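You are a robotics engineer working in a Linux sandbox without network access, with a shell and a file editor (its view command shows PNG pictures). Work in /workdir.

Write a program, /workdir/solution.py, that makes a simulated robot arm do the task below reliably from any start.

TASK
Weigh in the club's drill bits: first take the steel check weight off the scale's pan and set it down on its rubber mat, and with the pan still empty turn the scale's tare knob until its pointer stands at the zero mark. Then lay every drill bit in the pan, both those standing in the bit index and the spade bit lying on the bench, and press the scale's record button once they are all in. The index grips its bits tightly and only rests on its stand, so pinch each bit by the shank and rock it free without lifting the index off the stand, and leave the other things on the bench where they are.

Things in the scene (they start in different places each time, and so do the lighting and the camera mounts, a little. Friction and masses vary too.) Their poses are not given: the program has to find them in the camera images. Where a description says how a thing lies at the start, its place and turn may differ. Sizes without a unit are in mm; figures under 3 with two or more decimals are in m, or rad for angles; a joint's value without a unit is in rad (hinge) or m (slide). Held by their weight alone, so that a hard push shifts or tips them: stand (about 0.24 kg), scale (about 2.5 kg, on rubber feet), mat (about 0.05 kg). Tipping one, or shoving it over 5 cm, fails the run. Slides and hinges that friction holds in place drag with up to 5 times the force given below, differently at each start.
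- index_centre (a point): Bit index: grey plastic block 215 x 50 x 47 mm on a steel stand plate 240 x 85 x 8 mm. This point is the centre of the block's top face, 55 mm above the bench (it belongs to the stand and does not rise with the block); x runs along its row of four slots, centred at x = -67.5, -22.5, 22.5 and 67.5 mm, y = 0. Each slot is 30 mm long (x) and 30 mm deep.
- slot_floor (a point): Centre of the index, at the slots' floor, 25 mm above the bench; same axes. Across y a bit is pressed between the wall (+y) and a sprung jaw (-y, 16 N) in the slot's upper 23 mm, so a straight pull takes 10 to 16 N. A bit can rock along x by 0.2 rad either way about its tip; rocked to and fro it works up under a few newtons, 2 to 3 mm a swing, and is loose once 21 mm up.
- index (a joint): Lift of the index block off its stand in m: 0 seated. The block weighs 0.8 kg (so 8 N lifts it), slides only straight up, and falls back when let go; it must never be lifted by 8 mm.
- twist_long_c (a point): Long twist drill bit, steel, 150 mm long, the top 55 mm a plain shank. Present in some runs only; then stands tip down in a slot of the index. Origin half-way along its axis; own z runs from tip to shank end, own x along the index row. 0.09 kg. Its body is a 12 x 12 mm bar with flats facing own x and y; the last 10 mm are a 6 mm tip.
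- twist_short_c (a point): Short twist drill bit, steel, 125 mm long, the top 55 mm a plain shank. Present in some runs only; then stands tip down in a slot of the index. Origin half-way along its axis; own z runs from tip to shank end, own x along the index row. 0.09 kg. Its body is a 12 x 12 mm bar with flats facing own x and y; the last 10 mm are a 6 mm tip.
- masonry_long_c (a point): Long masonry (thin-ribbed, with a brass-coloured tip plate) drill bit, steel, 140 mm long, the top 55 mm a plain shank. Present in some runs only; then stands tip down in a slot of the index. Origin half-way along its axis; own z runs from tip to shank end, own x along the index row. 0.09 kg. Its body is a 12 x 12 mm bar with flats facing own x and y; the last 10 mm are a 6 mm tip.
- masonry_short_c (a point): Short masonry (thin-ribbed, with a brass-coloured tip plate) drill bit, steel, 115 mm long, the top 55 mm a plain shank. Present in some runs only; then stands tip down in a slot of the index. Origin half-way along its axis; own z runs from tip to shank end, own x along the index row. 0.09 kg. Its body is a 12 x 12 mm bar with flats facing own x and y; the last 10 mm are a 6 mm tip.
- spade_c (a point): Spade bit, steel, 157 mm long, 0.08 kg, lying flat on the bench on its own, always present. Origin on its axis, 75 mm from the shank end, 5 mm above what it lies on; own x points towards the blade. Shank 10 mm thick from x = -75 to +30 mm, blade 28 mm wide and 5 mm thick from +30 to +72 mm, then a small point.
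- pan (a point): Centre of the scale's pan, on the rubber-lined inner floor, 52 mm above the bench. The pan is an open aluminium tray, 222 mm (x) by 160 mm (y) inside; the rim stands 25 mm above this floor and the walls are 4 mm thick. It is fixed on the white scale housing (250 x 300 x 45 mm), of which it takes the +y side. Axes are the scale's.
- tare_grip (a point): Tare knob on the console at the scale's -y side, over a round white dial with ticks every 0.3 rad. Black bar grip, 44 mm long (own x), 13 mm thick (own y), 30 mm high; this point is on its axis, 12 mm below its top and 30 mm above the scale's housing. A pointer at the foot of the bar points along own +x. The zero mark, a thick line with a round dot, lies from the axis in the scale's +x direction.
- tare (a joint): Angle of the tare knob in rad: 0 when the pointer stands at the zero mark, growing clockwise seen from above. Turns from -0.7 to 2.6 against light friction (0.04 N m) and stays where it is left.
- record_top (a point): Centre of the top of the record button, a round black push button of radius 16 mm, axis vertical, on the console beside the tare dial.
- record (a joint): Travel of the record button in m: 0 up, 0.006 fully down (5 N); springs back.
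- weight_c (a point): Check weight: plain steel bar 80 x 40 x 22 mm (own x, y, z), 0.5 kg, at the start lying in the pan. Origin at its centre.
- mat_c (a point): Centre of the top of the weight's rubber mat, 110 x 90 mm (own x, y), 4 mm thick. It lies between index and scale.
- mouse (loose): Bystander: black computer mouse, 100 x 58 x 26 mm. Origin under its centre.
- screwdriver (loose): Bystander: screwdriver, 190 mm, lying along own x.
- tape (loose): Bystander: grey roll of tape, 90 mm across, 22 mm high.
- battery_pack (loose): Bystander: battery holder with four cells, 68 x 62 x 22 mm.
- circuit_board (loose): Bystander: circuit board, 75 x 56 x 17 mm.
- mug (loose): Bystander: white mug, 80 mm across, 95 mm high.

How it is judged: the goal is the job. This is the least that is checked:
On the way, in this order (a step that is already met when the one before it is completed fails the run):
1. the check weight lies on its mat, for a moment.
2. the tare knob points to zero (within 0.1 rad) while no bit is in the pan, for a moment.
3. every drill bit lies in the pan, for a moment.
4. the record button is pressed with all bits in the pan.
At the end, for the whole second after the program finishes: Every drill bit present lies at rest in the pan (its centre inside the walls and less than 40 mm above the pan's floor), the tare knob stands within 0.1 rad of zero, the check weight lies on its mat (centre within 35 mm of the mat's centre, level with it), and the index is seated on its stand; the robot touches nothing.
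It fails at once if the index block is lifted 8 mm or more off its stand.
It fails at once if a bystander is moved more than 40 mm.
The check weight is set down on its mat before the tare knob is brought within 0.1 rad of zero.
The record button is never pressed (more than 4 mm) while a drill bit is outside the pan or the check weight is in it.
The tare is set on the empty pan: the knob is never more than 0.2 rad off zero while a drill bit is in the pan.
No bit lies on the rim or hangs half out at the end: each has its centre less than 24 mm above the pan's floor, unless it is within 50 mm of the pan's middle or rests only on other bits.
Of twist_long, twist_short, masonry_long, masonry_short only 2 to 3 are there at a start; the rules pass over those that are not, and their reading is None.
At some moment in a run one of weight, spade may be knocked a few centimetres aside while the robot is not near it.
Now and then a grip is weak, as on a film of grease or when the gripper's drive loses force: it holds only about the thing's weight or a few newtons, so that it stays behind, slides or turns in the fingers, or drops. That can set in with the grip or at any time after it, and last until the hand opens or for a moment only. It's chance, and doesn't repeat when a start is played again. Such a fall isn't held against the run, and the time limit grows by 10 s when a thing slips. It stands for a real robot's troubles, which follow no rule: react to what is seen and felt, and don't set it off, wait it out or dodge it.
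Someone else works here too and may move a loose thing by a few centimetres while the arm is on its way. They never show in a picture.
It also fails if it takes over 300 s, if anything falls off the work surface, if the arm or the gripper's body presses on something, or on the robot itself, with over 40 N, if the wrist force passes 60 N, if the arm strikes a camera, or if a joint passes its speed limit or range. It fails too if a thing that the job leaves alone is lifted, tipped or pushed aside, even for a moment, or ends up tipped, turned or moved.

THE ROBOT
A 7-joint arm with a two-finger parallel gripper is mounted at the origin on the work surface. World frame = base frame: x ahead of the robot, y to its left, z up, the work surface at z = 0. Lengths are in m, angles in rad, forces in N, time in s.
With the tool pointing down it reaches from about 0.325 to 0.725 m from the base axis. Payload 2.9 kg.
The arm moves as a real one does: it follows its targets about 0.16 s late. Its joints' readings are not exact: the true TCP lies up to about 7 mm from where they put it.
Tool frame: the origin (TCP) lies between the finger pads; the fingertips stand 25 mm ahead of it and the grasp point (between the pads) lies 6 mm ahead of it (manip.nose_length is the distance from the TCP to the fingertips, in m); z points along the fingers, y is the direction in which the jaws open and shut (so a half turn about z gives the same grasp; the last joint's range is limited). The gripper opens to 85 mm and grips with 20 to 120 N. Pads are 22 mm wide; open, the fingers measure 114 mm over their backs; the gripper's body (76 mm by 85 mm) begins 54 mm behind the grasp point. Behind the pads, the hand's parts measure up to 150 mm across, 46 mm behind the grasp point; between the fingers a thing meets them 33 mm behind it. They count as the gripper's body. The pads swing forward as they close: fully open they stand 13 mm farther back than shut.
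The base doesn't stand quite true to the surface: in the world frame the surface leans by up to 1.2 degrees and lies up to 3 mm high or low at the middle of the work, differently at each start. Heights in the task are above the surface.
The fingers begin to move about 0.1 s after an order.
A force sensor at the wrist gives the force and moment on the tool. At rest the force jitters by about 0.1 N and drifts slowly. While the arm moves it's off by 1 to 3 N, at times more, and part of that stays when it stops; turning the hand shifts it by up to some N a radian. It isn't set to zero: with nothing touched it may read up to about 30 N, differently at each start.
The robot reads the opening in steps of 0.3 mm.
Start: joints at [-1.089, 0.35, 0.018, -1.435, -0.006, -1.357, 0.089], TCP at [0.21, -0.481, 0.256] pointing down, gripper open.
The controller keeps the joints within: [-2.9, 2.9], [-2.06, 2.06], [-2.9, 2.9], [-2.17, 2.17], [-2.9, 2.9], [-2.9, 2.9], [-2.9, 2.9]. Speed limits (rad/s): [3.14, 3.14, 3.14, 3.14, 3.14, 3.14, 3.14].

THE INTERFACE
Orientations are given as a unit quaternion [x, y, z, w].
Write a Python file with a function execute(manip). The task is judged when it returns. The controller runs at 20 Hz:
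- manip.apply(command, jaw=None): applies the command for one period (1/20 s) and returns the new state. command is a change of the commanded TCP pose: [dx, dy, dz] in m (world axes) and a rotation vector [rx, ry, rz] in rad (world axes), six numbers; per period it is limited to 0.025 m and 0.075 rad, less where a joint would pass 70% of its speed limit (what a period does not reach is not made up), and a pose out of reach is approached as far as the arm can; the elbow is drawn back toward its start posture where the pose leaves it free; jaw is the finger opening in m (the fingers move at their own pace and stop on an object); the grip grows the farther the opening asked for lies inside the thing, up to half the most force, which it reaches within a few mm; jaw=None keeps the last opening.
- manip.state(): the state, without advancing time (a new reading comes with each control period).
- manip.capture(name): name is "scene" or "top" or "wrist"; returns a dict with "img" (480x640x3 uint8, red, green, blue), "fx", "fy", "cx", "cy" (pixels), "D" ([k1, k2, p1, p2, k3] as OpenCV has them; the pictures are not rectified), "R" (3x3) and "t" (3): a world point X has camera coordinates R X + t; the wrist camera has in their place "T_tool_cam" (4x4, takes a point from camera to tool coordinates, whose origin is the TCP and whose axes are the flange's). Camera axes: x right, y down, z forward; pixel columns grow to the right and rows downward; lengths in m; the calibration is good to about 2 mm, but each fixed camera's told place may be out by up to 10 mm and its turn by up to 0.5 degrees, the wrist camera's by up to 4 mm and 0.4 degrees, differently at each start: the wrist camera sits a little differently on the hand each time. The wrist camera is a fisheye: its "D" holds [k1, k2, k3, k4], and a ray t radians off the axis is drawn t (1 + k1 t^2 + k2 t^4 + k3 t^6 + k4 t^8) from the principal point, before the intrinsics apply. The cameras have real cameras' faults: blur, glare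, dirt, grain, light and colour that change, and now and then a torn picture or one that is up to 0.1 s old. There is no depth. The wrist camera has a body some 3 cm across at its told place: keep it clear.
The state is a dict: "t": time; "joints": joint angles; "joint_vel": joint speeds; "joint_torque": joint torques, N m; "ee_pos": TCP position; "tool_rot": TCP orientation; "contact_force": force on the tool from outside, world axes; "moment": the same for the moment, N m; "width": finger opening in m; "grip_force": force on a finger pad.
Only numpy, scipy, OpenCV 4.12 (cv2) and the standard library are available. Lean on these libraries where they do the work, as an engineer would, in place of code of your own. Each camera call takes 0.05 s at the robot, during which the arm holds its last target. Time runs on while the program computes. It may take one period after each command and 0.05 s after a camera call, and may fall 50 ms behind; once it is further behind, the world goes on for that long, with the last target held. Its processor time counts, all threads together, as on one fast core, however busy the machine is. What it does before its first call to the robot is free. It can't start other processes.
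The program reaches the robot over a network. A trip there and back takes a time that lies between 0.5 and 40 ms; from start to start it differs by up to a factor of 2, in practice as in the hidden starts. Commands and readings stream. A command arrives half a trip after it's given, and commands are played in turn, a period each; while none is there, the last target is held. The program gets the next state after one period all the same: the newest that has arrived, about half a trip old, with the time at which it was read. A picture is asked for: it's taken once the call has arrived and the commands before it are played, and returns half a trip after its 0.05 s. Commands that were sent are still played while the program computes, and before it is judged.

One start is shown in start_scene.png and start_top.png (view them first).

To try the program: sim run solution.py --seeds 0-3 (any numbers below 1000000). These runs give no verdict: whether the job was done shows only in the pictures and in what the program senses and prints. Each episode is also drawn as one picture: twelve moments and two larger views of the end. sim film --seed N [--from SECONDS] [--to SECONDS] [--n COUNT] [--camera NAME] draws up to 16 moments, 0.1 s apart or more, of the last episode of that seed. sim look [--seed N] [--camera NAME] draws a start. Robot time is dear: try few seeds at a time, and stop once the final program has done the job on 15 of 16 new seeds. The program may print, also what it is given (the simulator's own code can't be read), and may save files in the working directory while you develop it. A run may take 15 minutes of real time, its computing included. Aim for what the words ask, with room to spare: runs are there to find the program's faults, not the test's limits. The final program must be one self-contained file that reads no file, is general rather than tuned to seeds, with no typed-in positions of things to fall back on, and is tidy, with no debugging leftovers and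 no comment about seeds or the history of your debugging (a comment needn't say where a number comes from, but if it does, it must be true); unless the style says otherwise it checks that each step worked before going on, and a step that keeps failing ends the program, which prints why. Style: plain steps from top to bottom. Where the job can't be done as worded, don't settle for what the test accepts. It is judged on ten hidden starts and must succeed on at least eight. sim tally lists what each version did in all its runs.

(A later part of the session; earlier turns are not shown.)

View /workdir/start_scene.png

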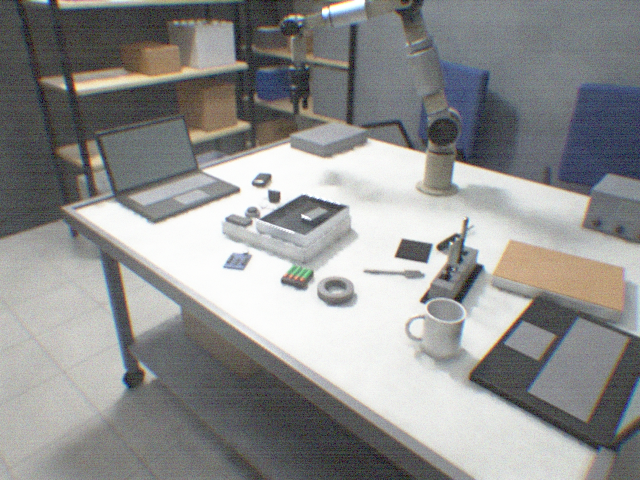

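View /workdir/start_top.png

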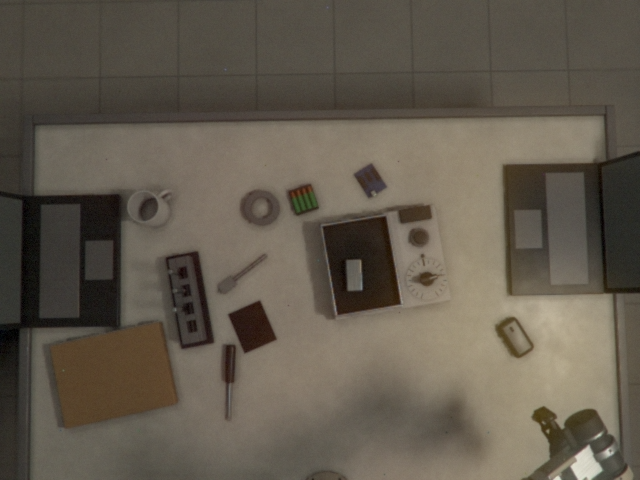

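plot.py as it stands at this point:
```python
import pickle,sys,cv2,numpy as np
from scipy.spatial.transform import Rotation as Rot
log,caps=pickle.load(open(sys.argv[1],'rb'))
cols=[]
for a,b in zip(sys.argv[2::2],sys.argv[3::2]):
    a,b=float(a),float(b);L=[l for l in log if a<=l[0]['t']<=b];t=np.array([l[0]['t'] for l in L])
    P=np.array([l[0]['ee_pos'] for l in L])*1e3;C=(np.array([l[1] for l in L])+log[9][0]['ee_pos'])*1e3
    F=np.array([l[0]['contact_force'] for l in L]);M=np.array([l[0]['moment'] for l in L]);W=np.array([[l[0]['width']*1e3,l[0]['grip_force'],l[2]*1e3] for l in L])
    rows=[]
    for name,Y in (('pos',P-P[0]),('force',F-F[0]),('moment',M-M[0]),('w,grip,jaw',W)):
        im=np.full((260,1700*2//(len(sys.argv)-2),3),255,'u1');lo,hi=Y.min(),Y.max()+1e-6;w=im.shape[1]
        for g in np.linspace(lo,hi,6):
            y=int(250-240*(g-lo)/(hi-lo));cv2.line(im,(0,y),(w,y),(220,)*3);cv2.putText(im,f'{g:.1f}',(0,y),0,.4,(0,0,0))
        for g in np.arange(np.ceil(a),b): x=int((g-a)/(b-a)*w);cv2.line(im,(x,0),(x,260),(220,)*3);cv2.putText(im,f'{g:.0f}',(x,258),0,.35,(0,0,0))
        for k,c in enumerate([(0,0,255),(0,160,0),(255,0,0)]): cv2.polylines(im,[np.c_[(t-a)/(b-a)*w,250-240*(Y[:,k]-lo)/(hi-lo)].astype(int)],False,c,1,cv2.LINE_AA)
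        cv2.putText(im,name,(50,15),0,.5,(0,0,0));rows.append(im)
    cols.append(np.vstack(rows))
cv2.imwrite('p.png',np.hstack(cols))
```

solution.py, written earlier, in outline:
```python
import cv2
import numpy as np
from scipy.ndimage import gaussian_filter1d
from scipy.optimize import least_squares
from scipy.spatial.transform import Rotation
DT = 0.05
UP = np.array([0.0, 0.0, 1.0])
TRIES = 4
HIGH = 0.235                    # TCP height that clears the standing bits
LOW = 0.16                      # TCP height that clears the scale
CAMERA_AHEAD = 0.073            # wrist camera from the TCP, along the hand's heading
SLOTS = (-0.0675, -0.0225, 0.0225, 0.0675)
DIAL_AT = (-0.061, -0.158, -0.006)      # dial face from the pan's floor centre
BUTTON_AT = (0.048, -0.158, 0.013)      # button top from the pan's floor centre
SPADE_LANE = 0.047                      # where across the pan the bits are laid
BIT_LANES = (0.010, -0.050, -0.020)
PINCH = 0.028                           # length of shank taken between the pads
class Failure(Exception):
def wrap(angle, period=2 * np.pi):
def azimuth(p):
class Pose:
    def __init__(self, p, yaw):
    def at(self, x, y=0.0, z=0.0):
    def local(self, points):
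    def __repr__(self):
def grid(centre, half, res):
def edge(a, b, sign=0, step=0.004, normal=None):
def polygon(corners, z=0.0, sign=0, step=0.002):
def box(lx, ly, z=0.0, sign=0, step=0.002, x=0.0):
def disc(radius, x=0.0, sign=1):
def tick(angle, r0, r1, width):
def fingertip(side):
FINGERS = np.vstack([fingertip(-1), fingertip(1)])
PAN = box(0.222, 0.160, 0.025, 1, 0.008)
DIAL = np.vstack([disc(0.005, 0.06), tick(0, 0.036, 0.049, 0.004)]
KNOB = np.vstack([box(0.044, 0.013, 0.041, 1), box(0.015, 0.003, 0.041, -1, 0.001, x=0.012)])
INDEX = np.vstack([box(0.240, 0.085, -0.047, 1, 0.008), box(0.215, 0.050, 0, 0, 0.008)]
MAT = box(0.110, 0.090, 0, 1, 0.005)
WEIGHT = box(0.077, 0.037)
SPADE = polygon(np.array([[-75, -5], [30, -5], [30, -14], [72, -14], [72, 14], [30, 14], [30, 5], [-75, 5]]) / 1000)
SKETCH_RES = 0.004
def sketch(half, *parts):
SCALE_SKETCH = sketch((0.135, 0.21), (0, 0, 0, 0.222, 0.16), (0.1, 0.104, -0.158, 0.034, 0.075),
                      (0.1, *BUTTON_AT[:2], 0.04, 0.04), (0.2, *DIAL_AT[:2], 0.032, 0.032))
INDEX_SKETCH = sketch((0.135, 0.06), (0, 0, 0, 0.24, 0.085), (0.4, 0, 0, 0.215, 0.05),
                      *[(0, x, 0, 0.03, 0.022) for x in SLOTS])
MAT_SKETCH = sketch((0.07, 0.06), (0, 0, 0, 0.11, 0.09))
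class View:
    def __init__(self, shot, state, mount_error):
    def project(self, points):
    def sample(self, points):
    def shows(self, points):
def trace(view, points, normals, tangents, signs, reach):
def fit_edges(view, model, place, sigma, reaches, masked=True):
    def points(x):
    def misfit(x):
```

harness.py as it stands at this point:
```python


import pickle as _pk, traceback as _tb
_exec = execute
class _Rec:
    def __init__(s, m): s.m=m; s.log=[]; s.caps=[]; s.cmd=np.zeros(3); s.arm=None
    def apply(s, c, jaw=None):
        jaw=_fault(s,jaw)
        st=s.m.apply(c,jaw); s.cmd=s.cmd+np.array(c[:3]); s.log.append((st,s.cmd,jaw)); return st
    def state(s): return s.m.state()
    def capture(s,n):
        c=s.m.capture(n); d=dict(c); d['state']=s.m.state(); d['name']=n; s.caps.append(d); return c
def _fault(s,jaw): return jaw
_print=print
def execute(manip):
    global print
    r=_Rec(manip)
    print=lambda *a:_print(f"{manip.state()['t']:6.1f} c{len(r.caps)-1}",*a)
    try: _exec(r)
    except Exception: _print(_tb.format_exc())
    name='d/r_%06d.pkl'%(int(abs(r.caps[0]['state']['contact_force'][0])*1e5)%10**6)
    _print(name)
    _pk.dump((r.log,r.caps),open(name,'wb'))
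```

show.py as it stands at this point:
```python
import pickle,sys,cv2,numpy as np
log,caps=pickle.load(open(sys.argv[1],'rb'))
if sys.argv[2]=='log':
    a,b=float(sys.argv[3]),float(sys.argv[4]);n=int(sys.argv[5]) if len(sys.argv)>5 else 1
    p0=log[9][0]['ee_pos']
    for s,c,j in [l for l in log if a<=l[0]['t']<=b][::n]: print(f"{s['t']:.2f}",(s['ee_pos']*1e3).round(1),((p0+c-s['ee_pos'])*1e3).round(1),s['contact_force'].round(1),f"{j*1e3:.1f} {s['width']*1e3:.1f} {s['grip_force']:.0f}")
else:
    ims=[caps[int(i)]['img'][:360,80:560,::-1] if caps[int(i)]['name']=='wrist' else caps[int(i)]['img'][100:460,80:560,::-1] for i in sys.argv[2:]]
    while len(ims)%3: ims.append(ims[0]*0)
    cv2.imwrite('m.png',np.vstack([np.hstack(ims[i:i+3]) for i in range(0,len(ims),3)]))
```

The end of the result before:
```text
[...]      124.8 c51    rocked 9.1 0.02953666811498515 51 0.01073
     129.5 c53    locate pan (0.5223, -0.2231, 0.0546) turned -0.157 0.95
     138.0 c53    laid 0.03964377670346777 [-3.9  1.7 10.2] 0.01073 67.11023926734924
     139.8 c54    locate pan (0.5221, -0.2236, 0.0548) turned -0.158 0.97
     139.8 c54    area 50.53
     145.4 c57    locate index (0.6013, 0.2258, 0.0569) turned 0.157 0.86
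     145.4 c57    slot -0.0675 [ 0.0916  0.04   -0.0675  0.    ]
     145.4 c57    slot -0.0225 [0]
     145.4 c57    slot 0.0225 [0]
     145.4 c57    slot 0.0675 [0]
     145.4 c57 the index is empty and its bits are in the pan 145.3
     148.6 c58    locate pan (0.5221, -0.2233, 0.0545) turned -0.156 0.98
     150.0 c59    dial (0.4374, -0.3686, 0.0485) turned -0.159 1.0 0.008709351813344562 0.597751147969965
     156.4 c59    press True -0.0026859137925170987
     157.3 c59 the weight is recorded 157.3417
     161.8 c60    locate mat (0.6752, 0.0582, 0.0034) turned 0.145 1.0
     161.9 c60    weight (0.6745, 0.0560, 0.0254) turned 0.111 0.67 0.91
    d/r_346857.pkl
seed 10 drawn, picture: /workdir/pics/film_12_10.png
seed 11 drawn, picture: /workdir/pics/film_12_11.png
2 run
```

```bash
cd /workdir; rm d/r_163533.pkl; python3 - <<'E'
s=open('harness.py').read()
s=s.replace("_pk.dump((r.log,r.caps),open(name,'wb'))","""for c in r.caps: c['img']=cv2.imencode('.jpg',c['img'],[1,97])[1]
    _pk.dump((r.log,r.caps),open(name,'wb'))""")
open('harness.py','w').write(s)
open('ld.py','w').write('''import pickle,cv2
def ld(f):
    log,caps=pickle.load(open(f,'rb'))
    for c in caps:
        if c['img'].ndim<3: c['img']=cv2.imdecode(c['img'],1)
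    return log,caps
''')
for f in ('show.py','plot.py'):
    s=open(f).read().replace("log,caps=pickle.load(open(sys.argv[1],'rb'))","from ld import ld\nlog,caps=ld(sys.argv[1])");open(f,'w').write(s)
E
python3 plot.py d/r_346857.pkl 32 38 98.5 104 133 139; python3 show.py d/r_346857.pkl 34 54 60 38 44 51
```

View /workdir/p.png

View /workdir/m.png

View /workdir/pics/film_12_10.png

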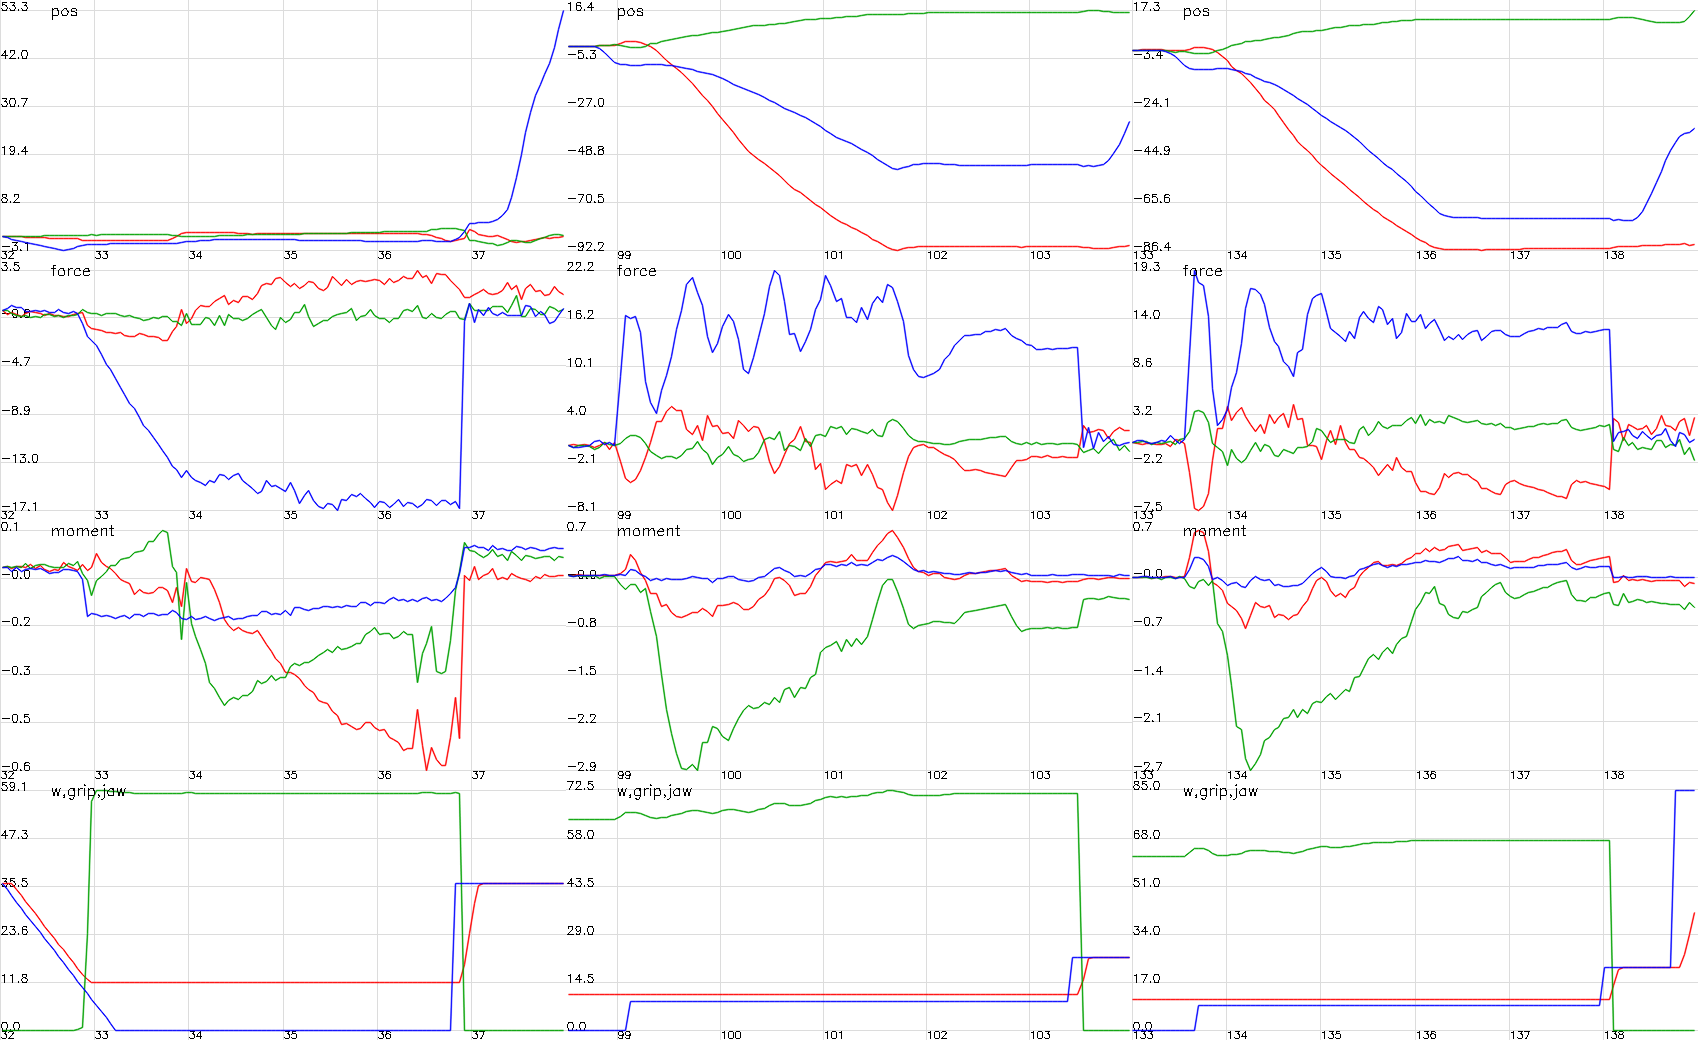

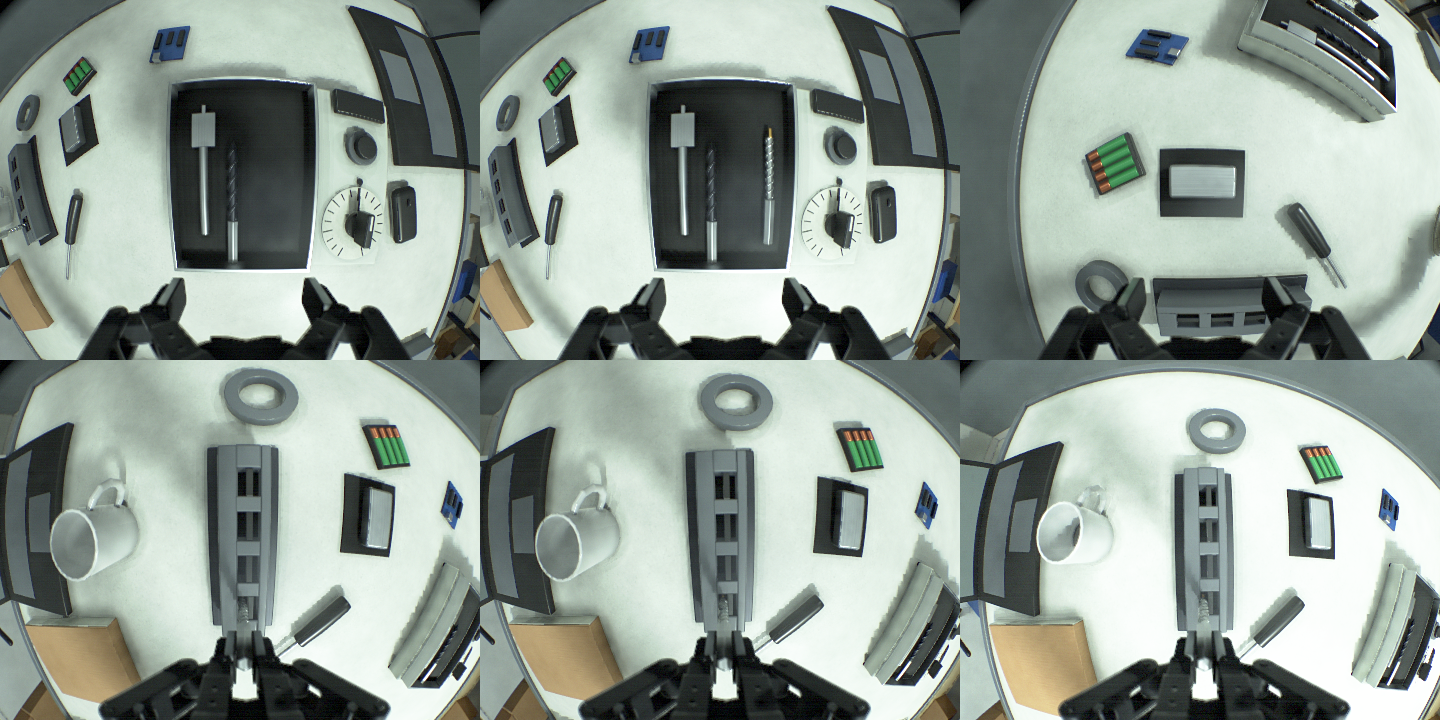

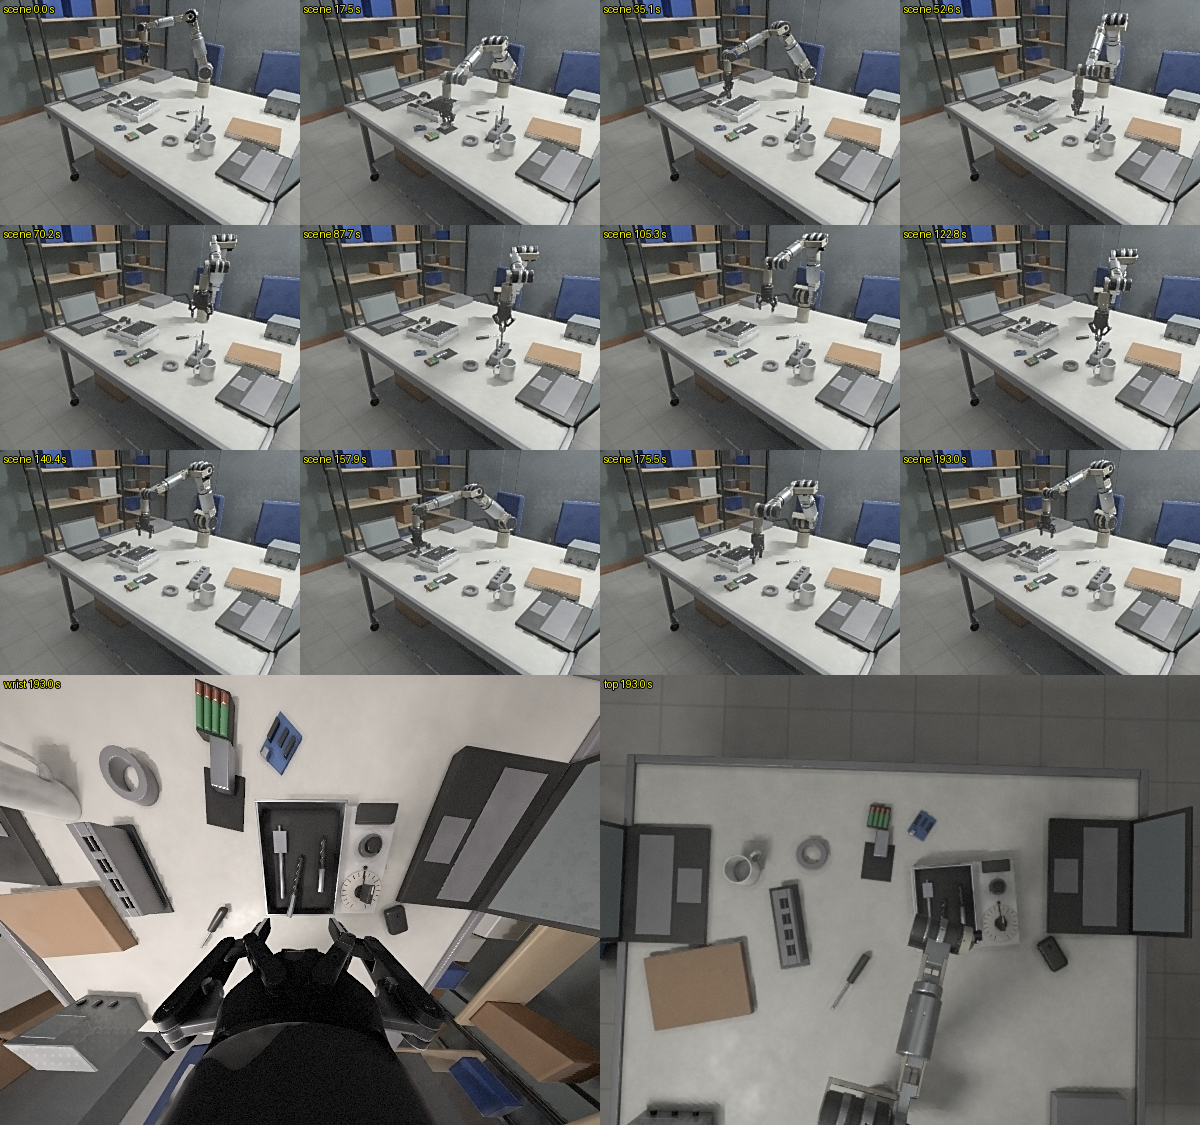

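```bash
cd /workdir; cat > t7.py <<'E'
from solution import *
from ld import ld
log,caps=ld('d/r_346857.pkl');me=np.array([.0041,-.0006,-.0012])
for rng,p in ((range(15,33),Pose([.6057,.2283,.0575],.146)),(range(37,53),Pose([.6064,.2274,.0576],.137))):
    p0=p
    for i in rng:
        v=View(caps[i],caps[i]['state'],me);p,q=refine(v,INDEX,p,.006,True)
        print(i,round(caps[i]['state']['t'],1),(p0.local(p.p)*1e3).round(1),round(p.yaw,3),round(q,2),(p0.local(v.p)*1e3).round(),(p0.local(caps[i]['state']['ee_pos'])*1e3).round())
E
python3 t7.py;python3 plot.py d/r_346857.pkl 79 92 114 126
```

View /workdir/p.png

```text
15 73.4 [-0.   0.   0.2] 0.146 0.87 [-16.   1. 297.] [-93.  -2. 178.]
16 80.1 [-0.3  0.4 -1.9] 0.146 0.77 [103.   5. 236.] [ 24.   2. 117.]
17 80.8 [-1.5 -1.9  1.2] 0.137 0.71 [ 86.   3. 241.] [ 16.  -0. 117.]
18 81.6 [-1.8  1.1 -3.3] 0.158 0.82 [118.   6. 233.] [ 32.   2. 120.]
19 82.3 [ 0.7 -2.6  2.6] 0.143 0.68 [ 88.   2. 245.] [ 17.  -1. 121.]
20 83.0 [-0.8  2.  -2.7] 0.158 0.8 [119.   7. 239.] [ 33.   3. 126.]
21 83.7 [ 1.9 -1.3 -0.2] 0.144 0.7 [ 86.   3. 250.] [ 17.  -0. 125.]
22 84.4 [-0.8  2.1 -3. ] 0.157 0.82 [118.   7. 243.] [ 33.   3. 129.]
23 85.1 [ 1.9 -1.3  1.1] 0.146 0.73 [ 86.   3. 253.] [ 17.  -0. 129.]
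24 85.8 [-1.2  1.5 -3.3] 0.155 0.84 [119.   6. 246.] [ 34.   2. 132.]
25 86.6 [ 1.6 -1.8  0.2] 0.142 0.71 [ 88.   2. 256.] [ 18.  -1. 131.]
26 87.3 [-1.6  1.1 -2.8] 0.159 0.87 [119.   6. 249.] [ 34.   2. 135.]
27 88.0 [-0.2 -0.4  0. ] 0.144 0.71 [ 86.   4. 261.] [ 17.   0. 136.]
28 88.7 [ 2.9 -1.  -1.5] 0.138 0.85 [119.   6. 256.] [ 35.   3. 141.]
29 89.4 [-0.6 -0.8  1.2] 0.143 0.73 [ 86.   3. 265.] [ 17.  -0. 140.]
30 90.1 [ 2.3 -1.4 -2. ] 0.136 0.88 [121.   6. 261.] [ 36.   3. 147.]
31 90.8 [0.  3.3 0.4] 0.129 0.76 [104.   7. 267.] [ 26.   4. 148.]
32 91.6 [ 0.8 -0.5  2.4] 0.141 0.85 [102.   1. 280.] [ 25.  -2. 161.]
37 110.6 [ 0.1 -0.   0. ] 0.138 0.86 [  3.  10. 296.] [-75.   6. 177.]
38 115.3 [ 1.4 -1.7 -1.7] 0.145 0.85 [ 37.   2. 211.] [-54.  -2. 101.]
39 116.1 [-5.8  2.9  0.3] 0.131 0.84 [-27.   8. 231.] [-89.   5. 104.]
40 116.8 [-8.5 -2.7 -3. ] 0.159 0.59 [ 41.   0. 216.] [-50.  -3. 107.]
41 117.5 [-5.9  2.7  0. ] 0.129 0.81 [-27.   7. 236.] [-89.   4. 108.]
42 118.2 [-9.6 -2.4 -3.3] 0.162 0.62 [ 42.   1. 219.] [-50.  -3. 110.]
43 118.9 [-6.2  2.6 -0.3] 0.128 0.85 [-26.   8. 240.] [-89.   4. 112.]
44 119.6 [ 2.8 -0.7 -0.1] 0.134 0.54 [ 41.   0. 223.] [-50.  -3. 114.]
45 120.3 [ 6.9  1.6 -1.8] 0.121 0.62 [-26.   7. 243.] [-89.   4. 115.]
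46 121.1 [ 1.8 -2.9 -1.8] 0.168 0.84 [ 41.  -0. 226.] [-50.  -4. 117.]
47 121.8 [3.7 1.7 0. ] 0.116 0.65 [-27.   7. 246.] [-89.   4. 118.]
48 122.5 [-5.  -1.7 -1.4] 0.174 0.88 [ 41.   0. 231.] [-50.  -3. 121.]
49 123.2 [-6.8 -1.8  0.2] 0.17 0.87 [-26.   4. 252.] [-88.   1. 124.]
50 123.9 [-4.7 -0.2 -1.9] 0.161 0.89 [ 41.   2. 235.] [-51.  -1. 126.]
51 124.6 [-6.7 -1.3 -0.1] 0.158 0.89 [-26.   5. 258.] [-88.   2. 130.]
52 125.3 [-5.6 -0.5  0.7] 0.148 0.86 [  7.   9. 259.] [-71.   6. 139.]
```

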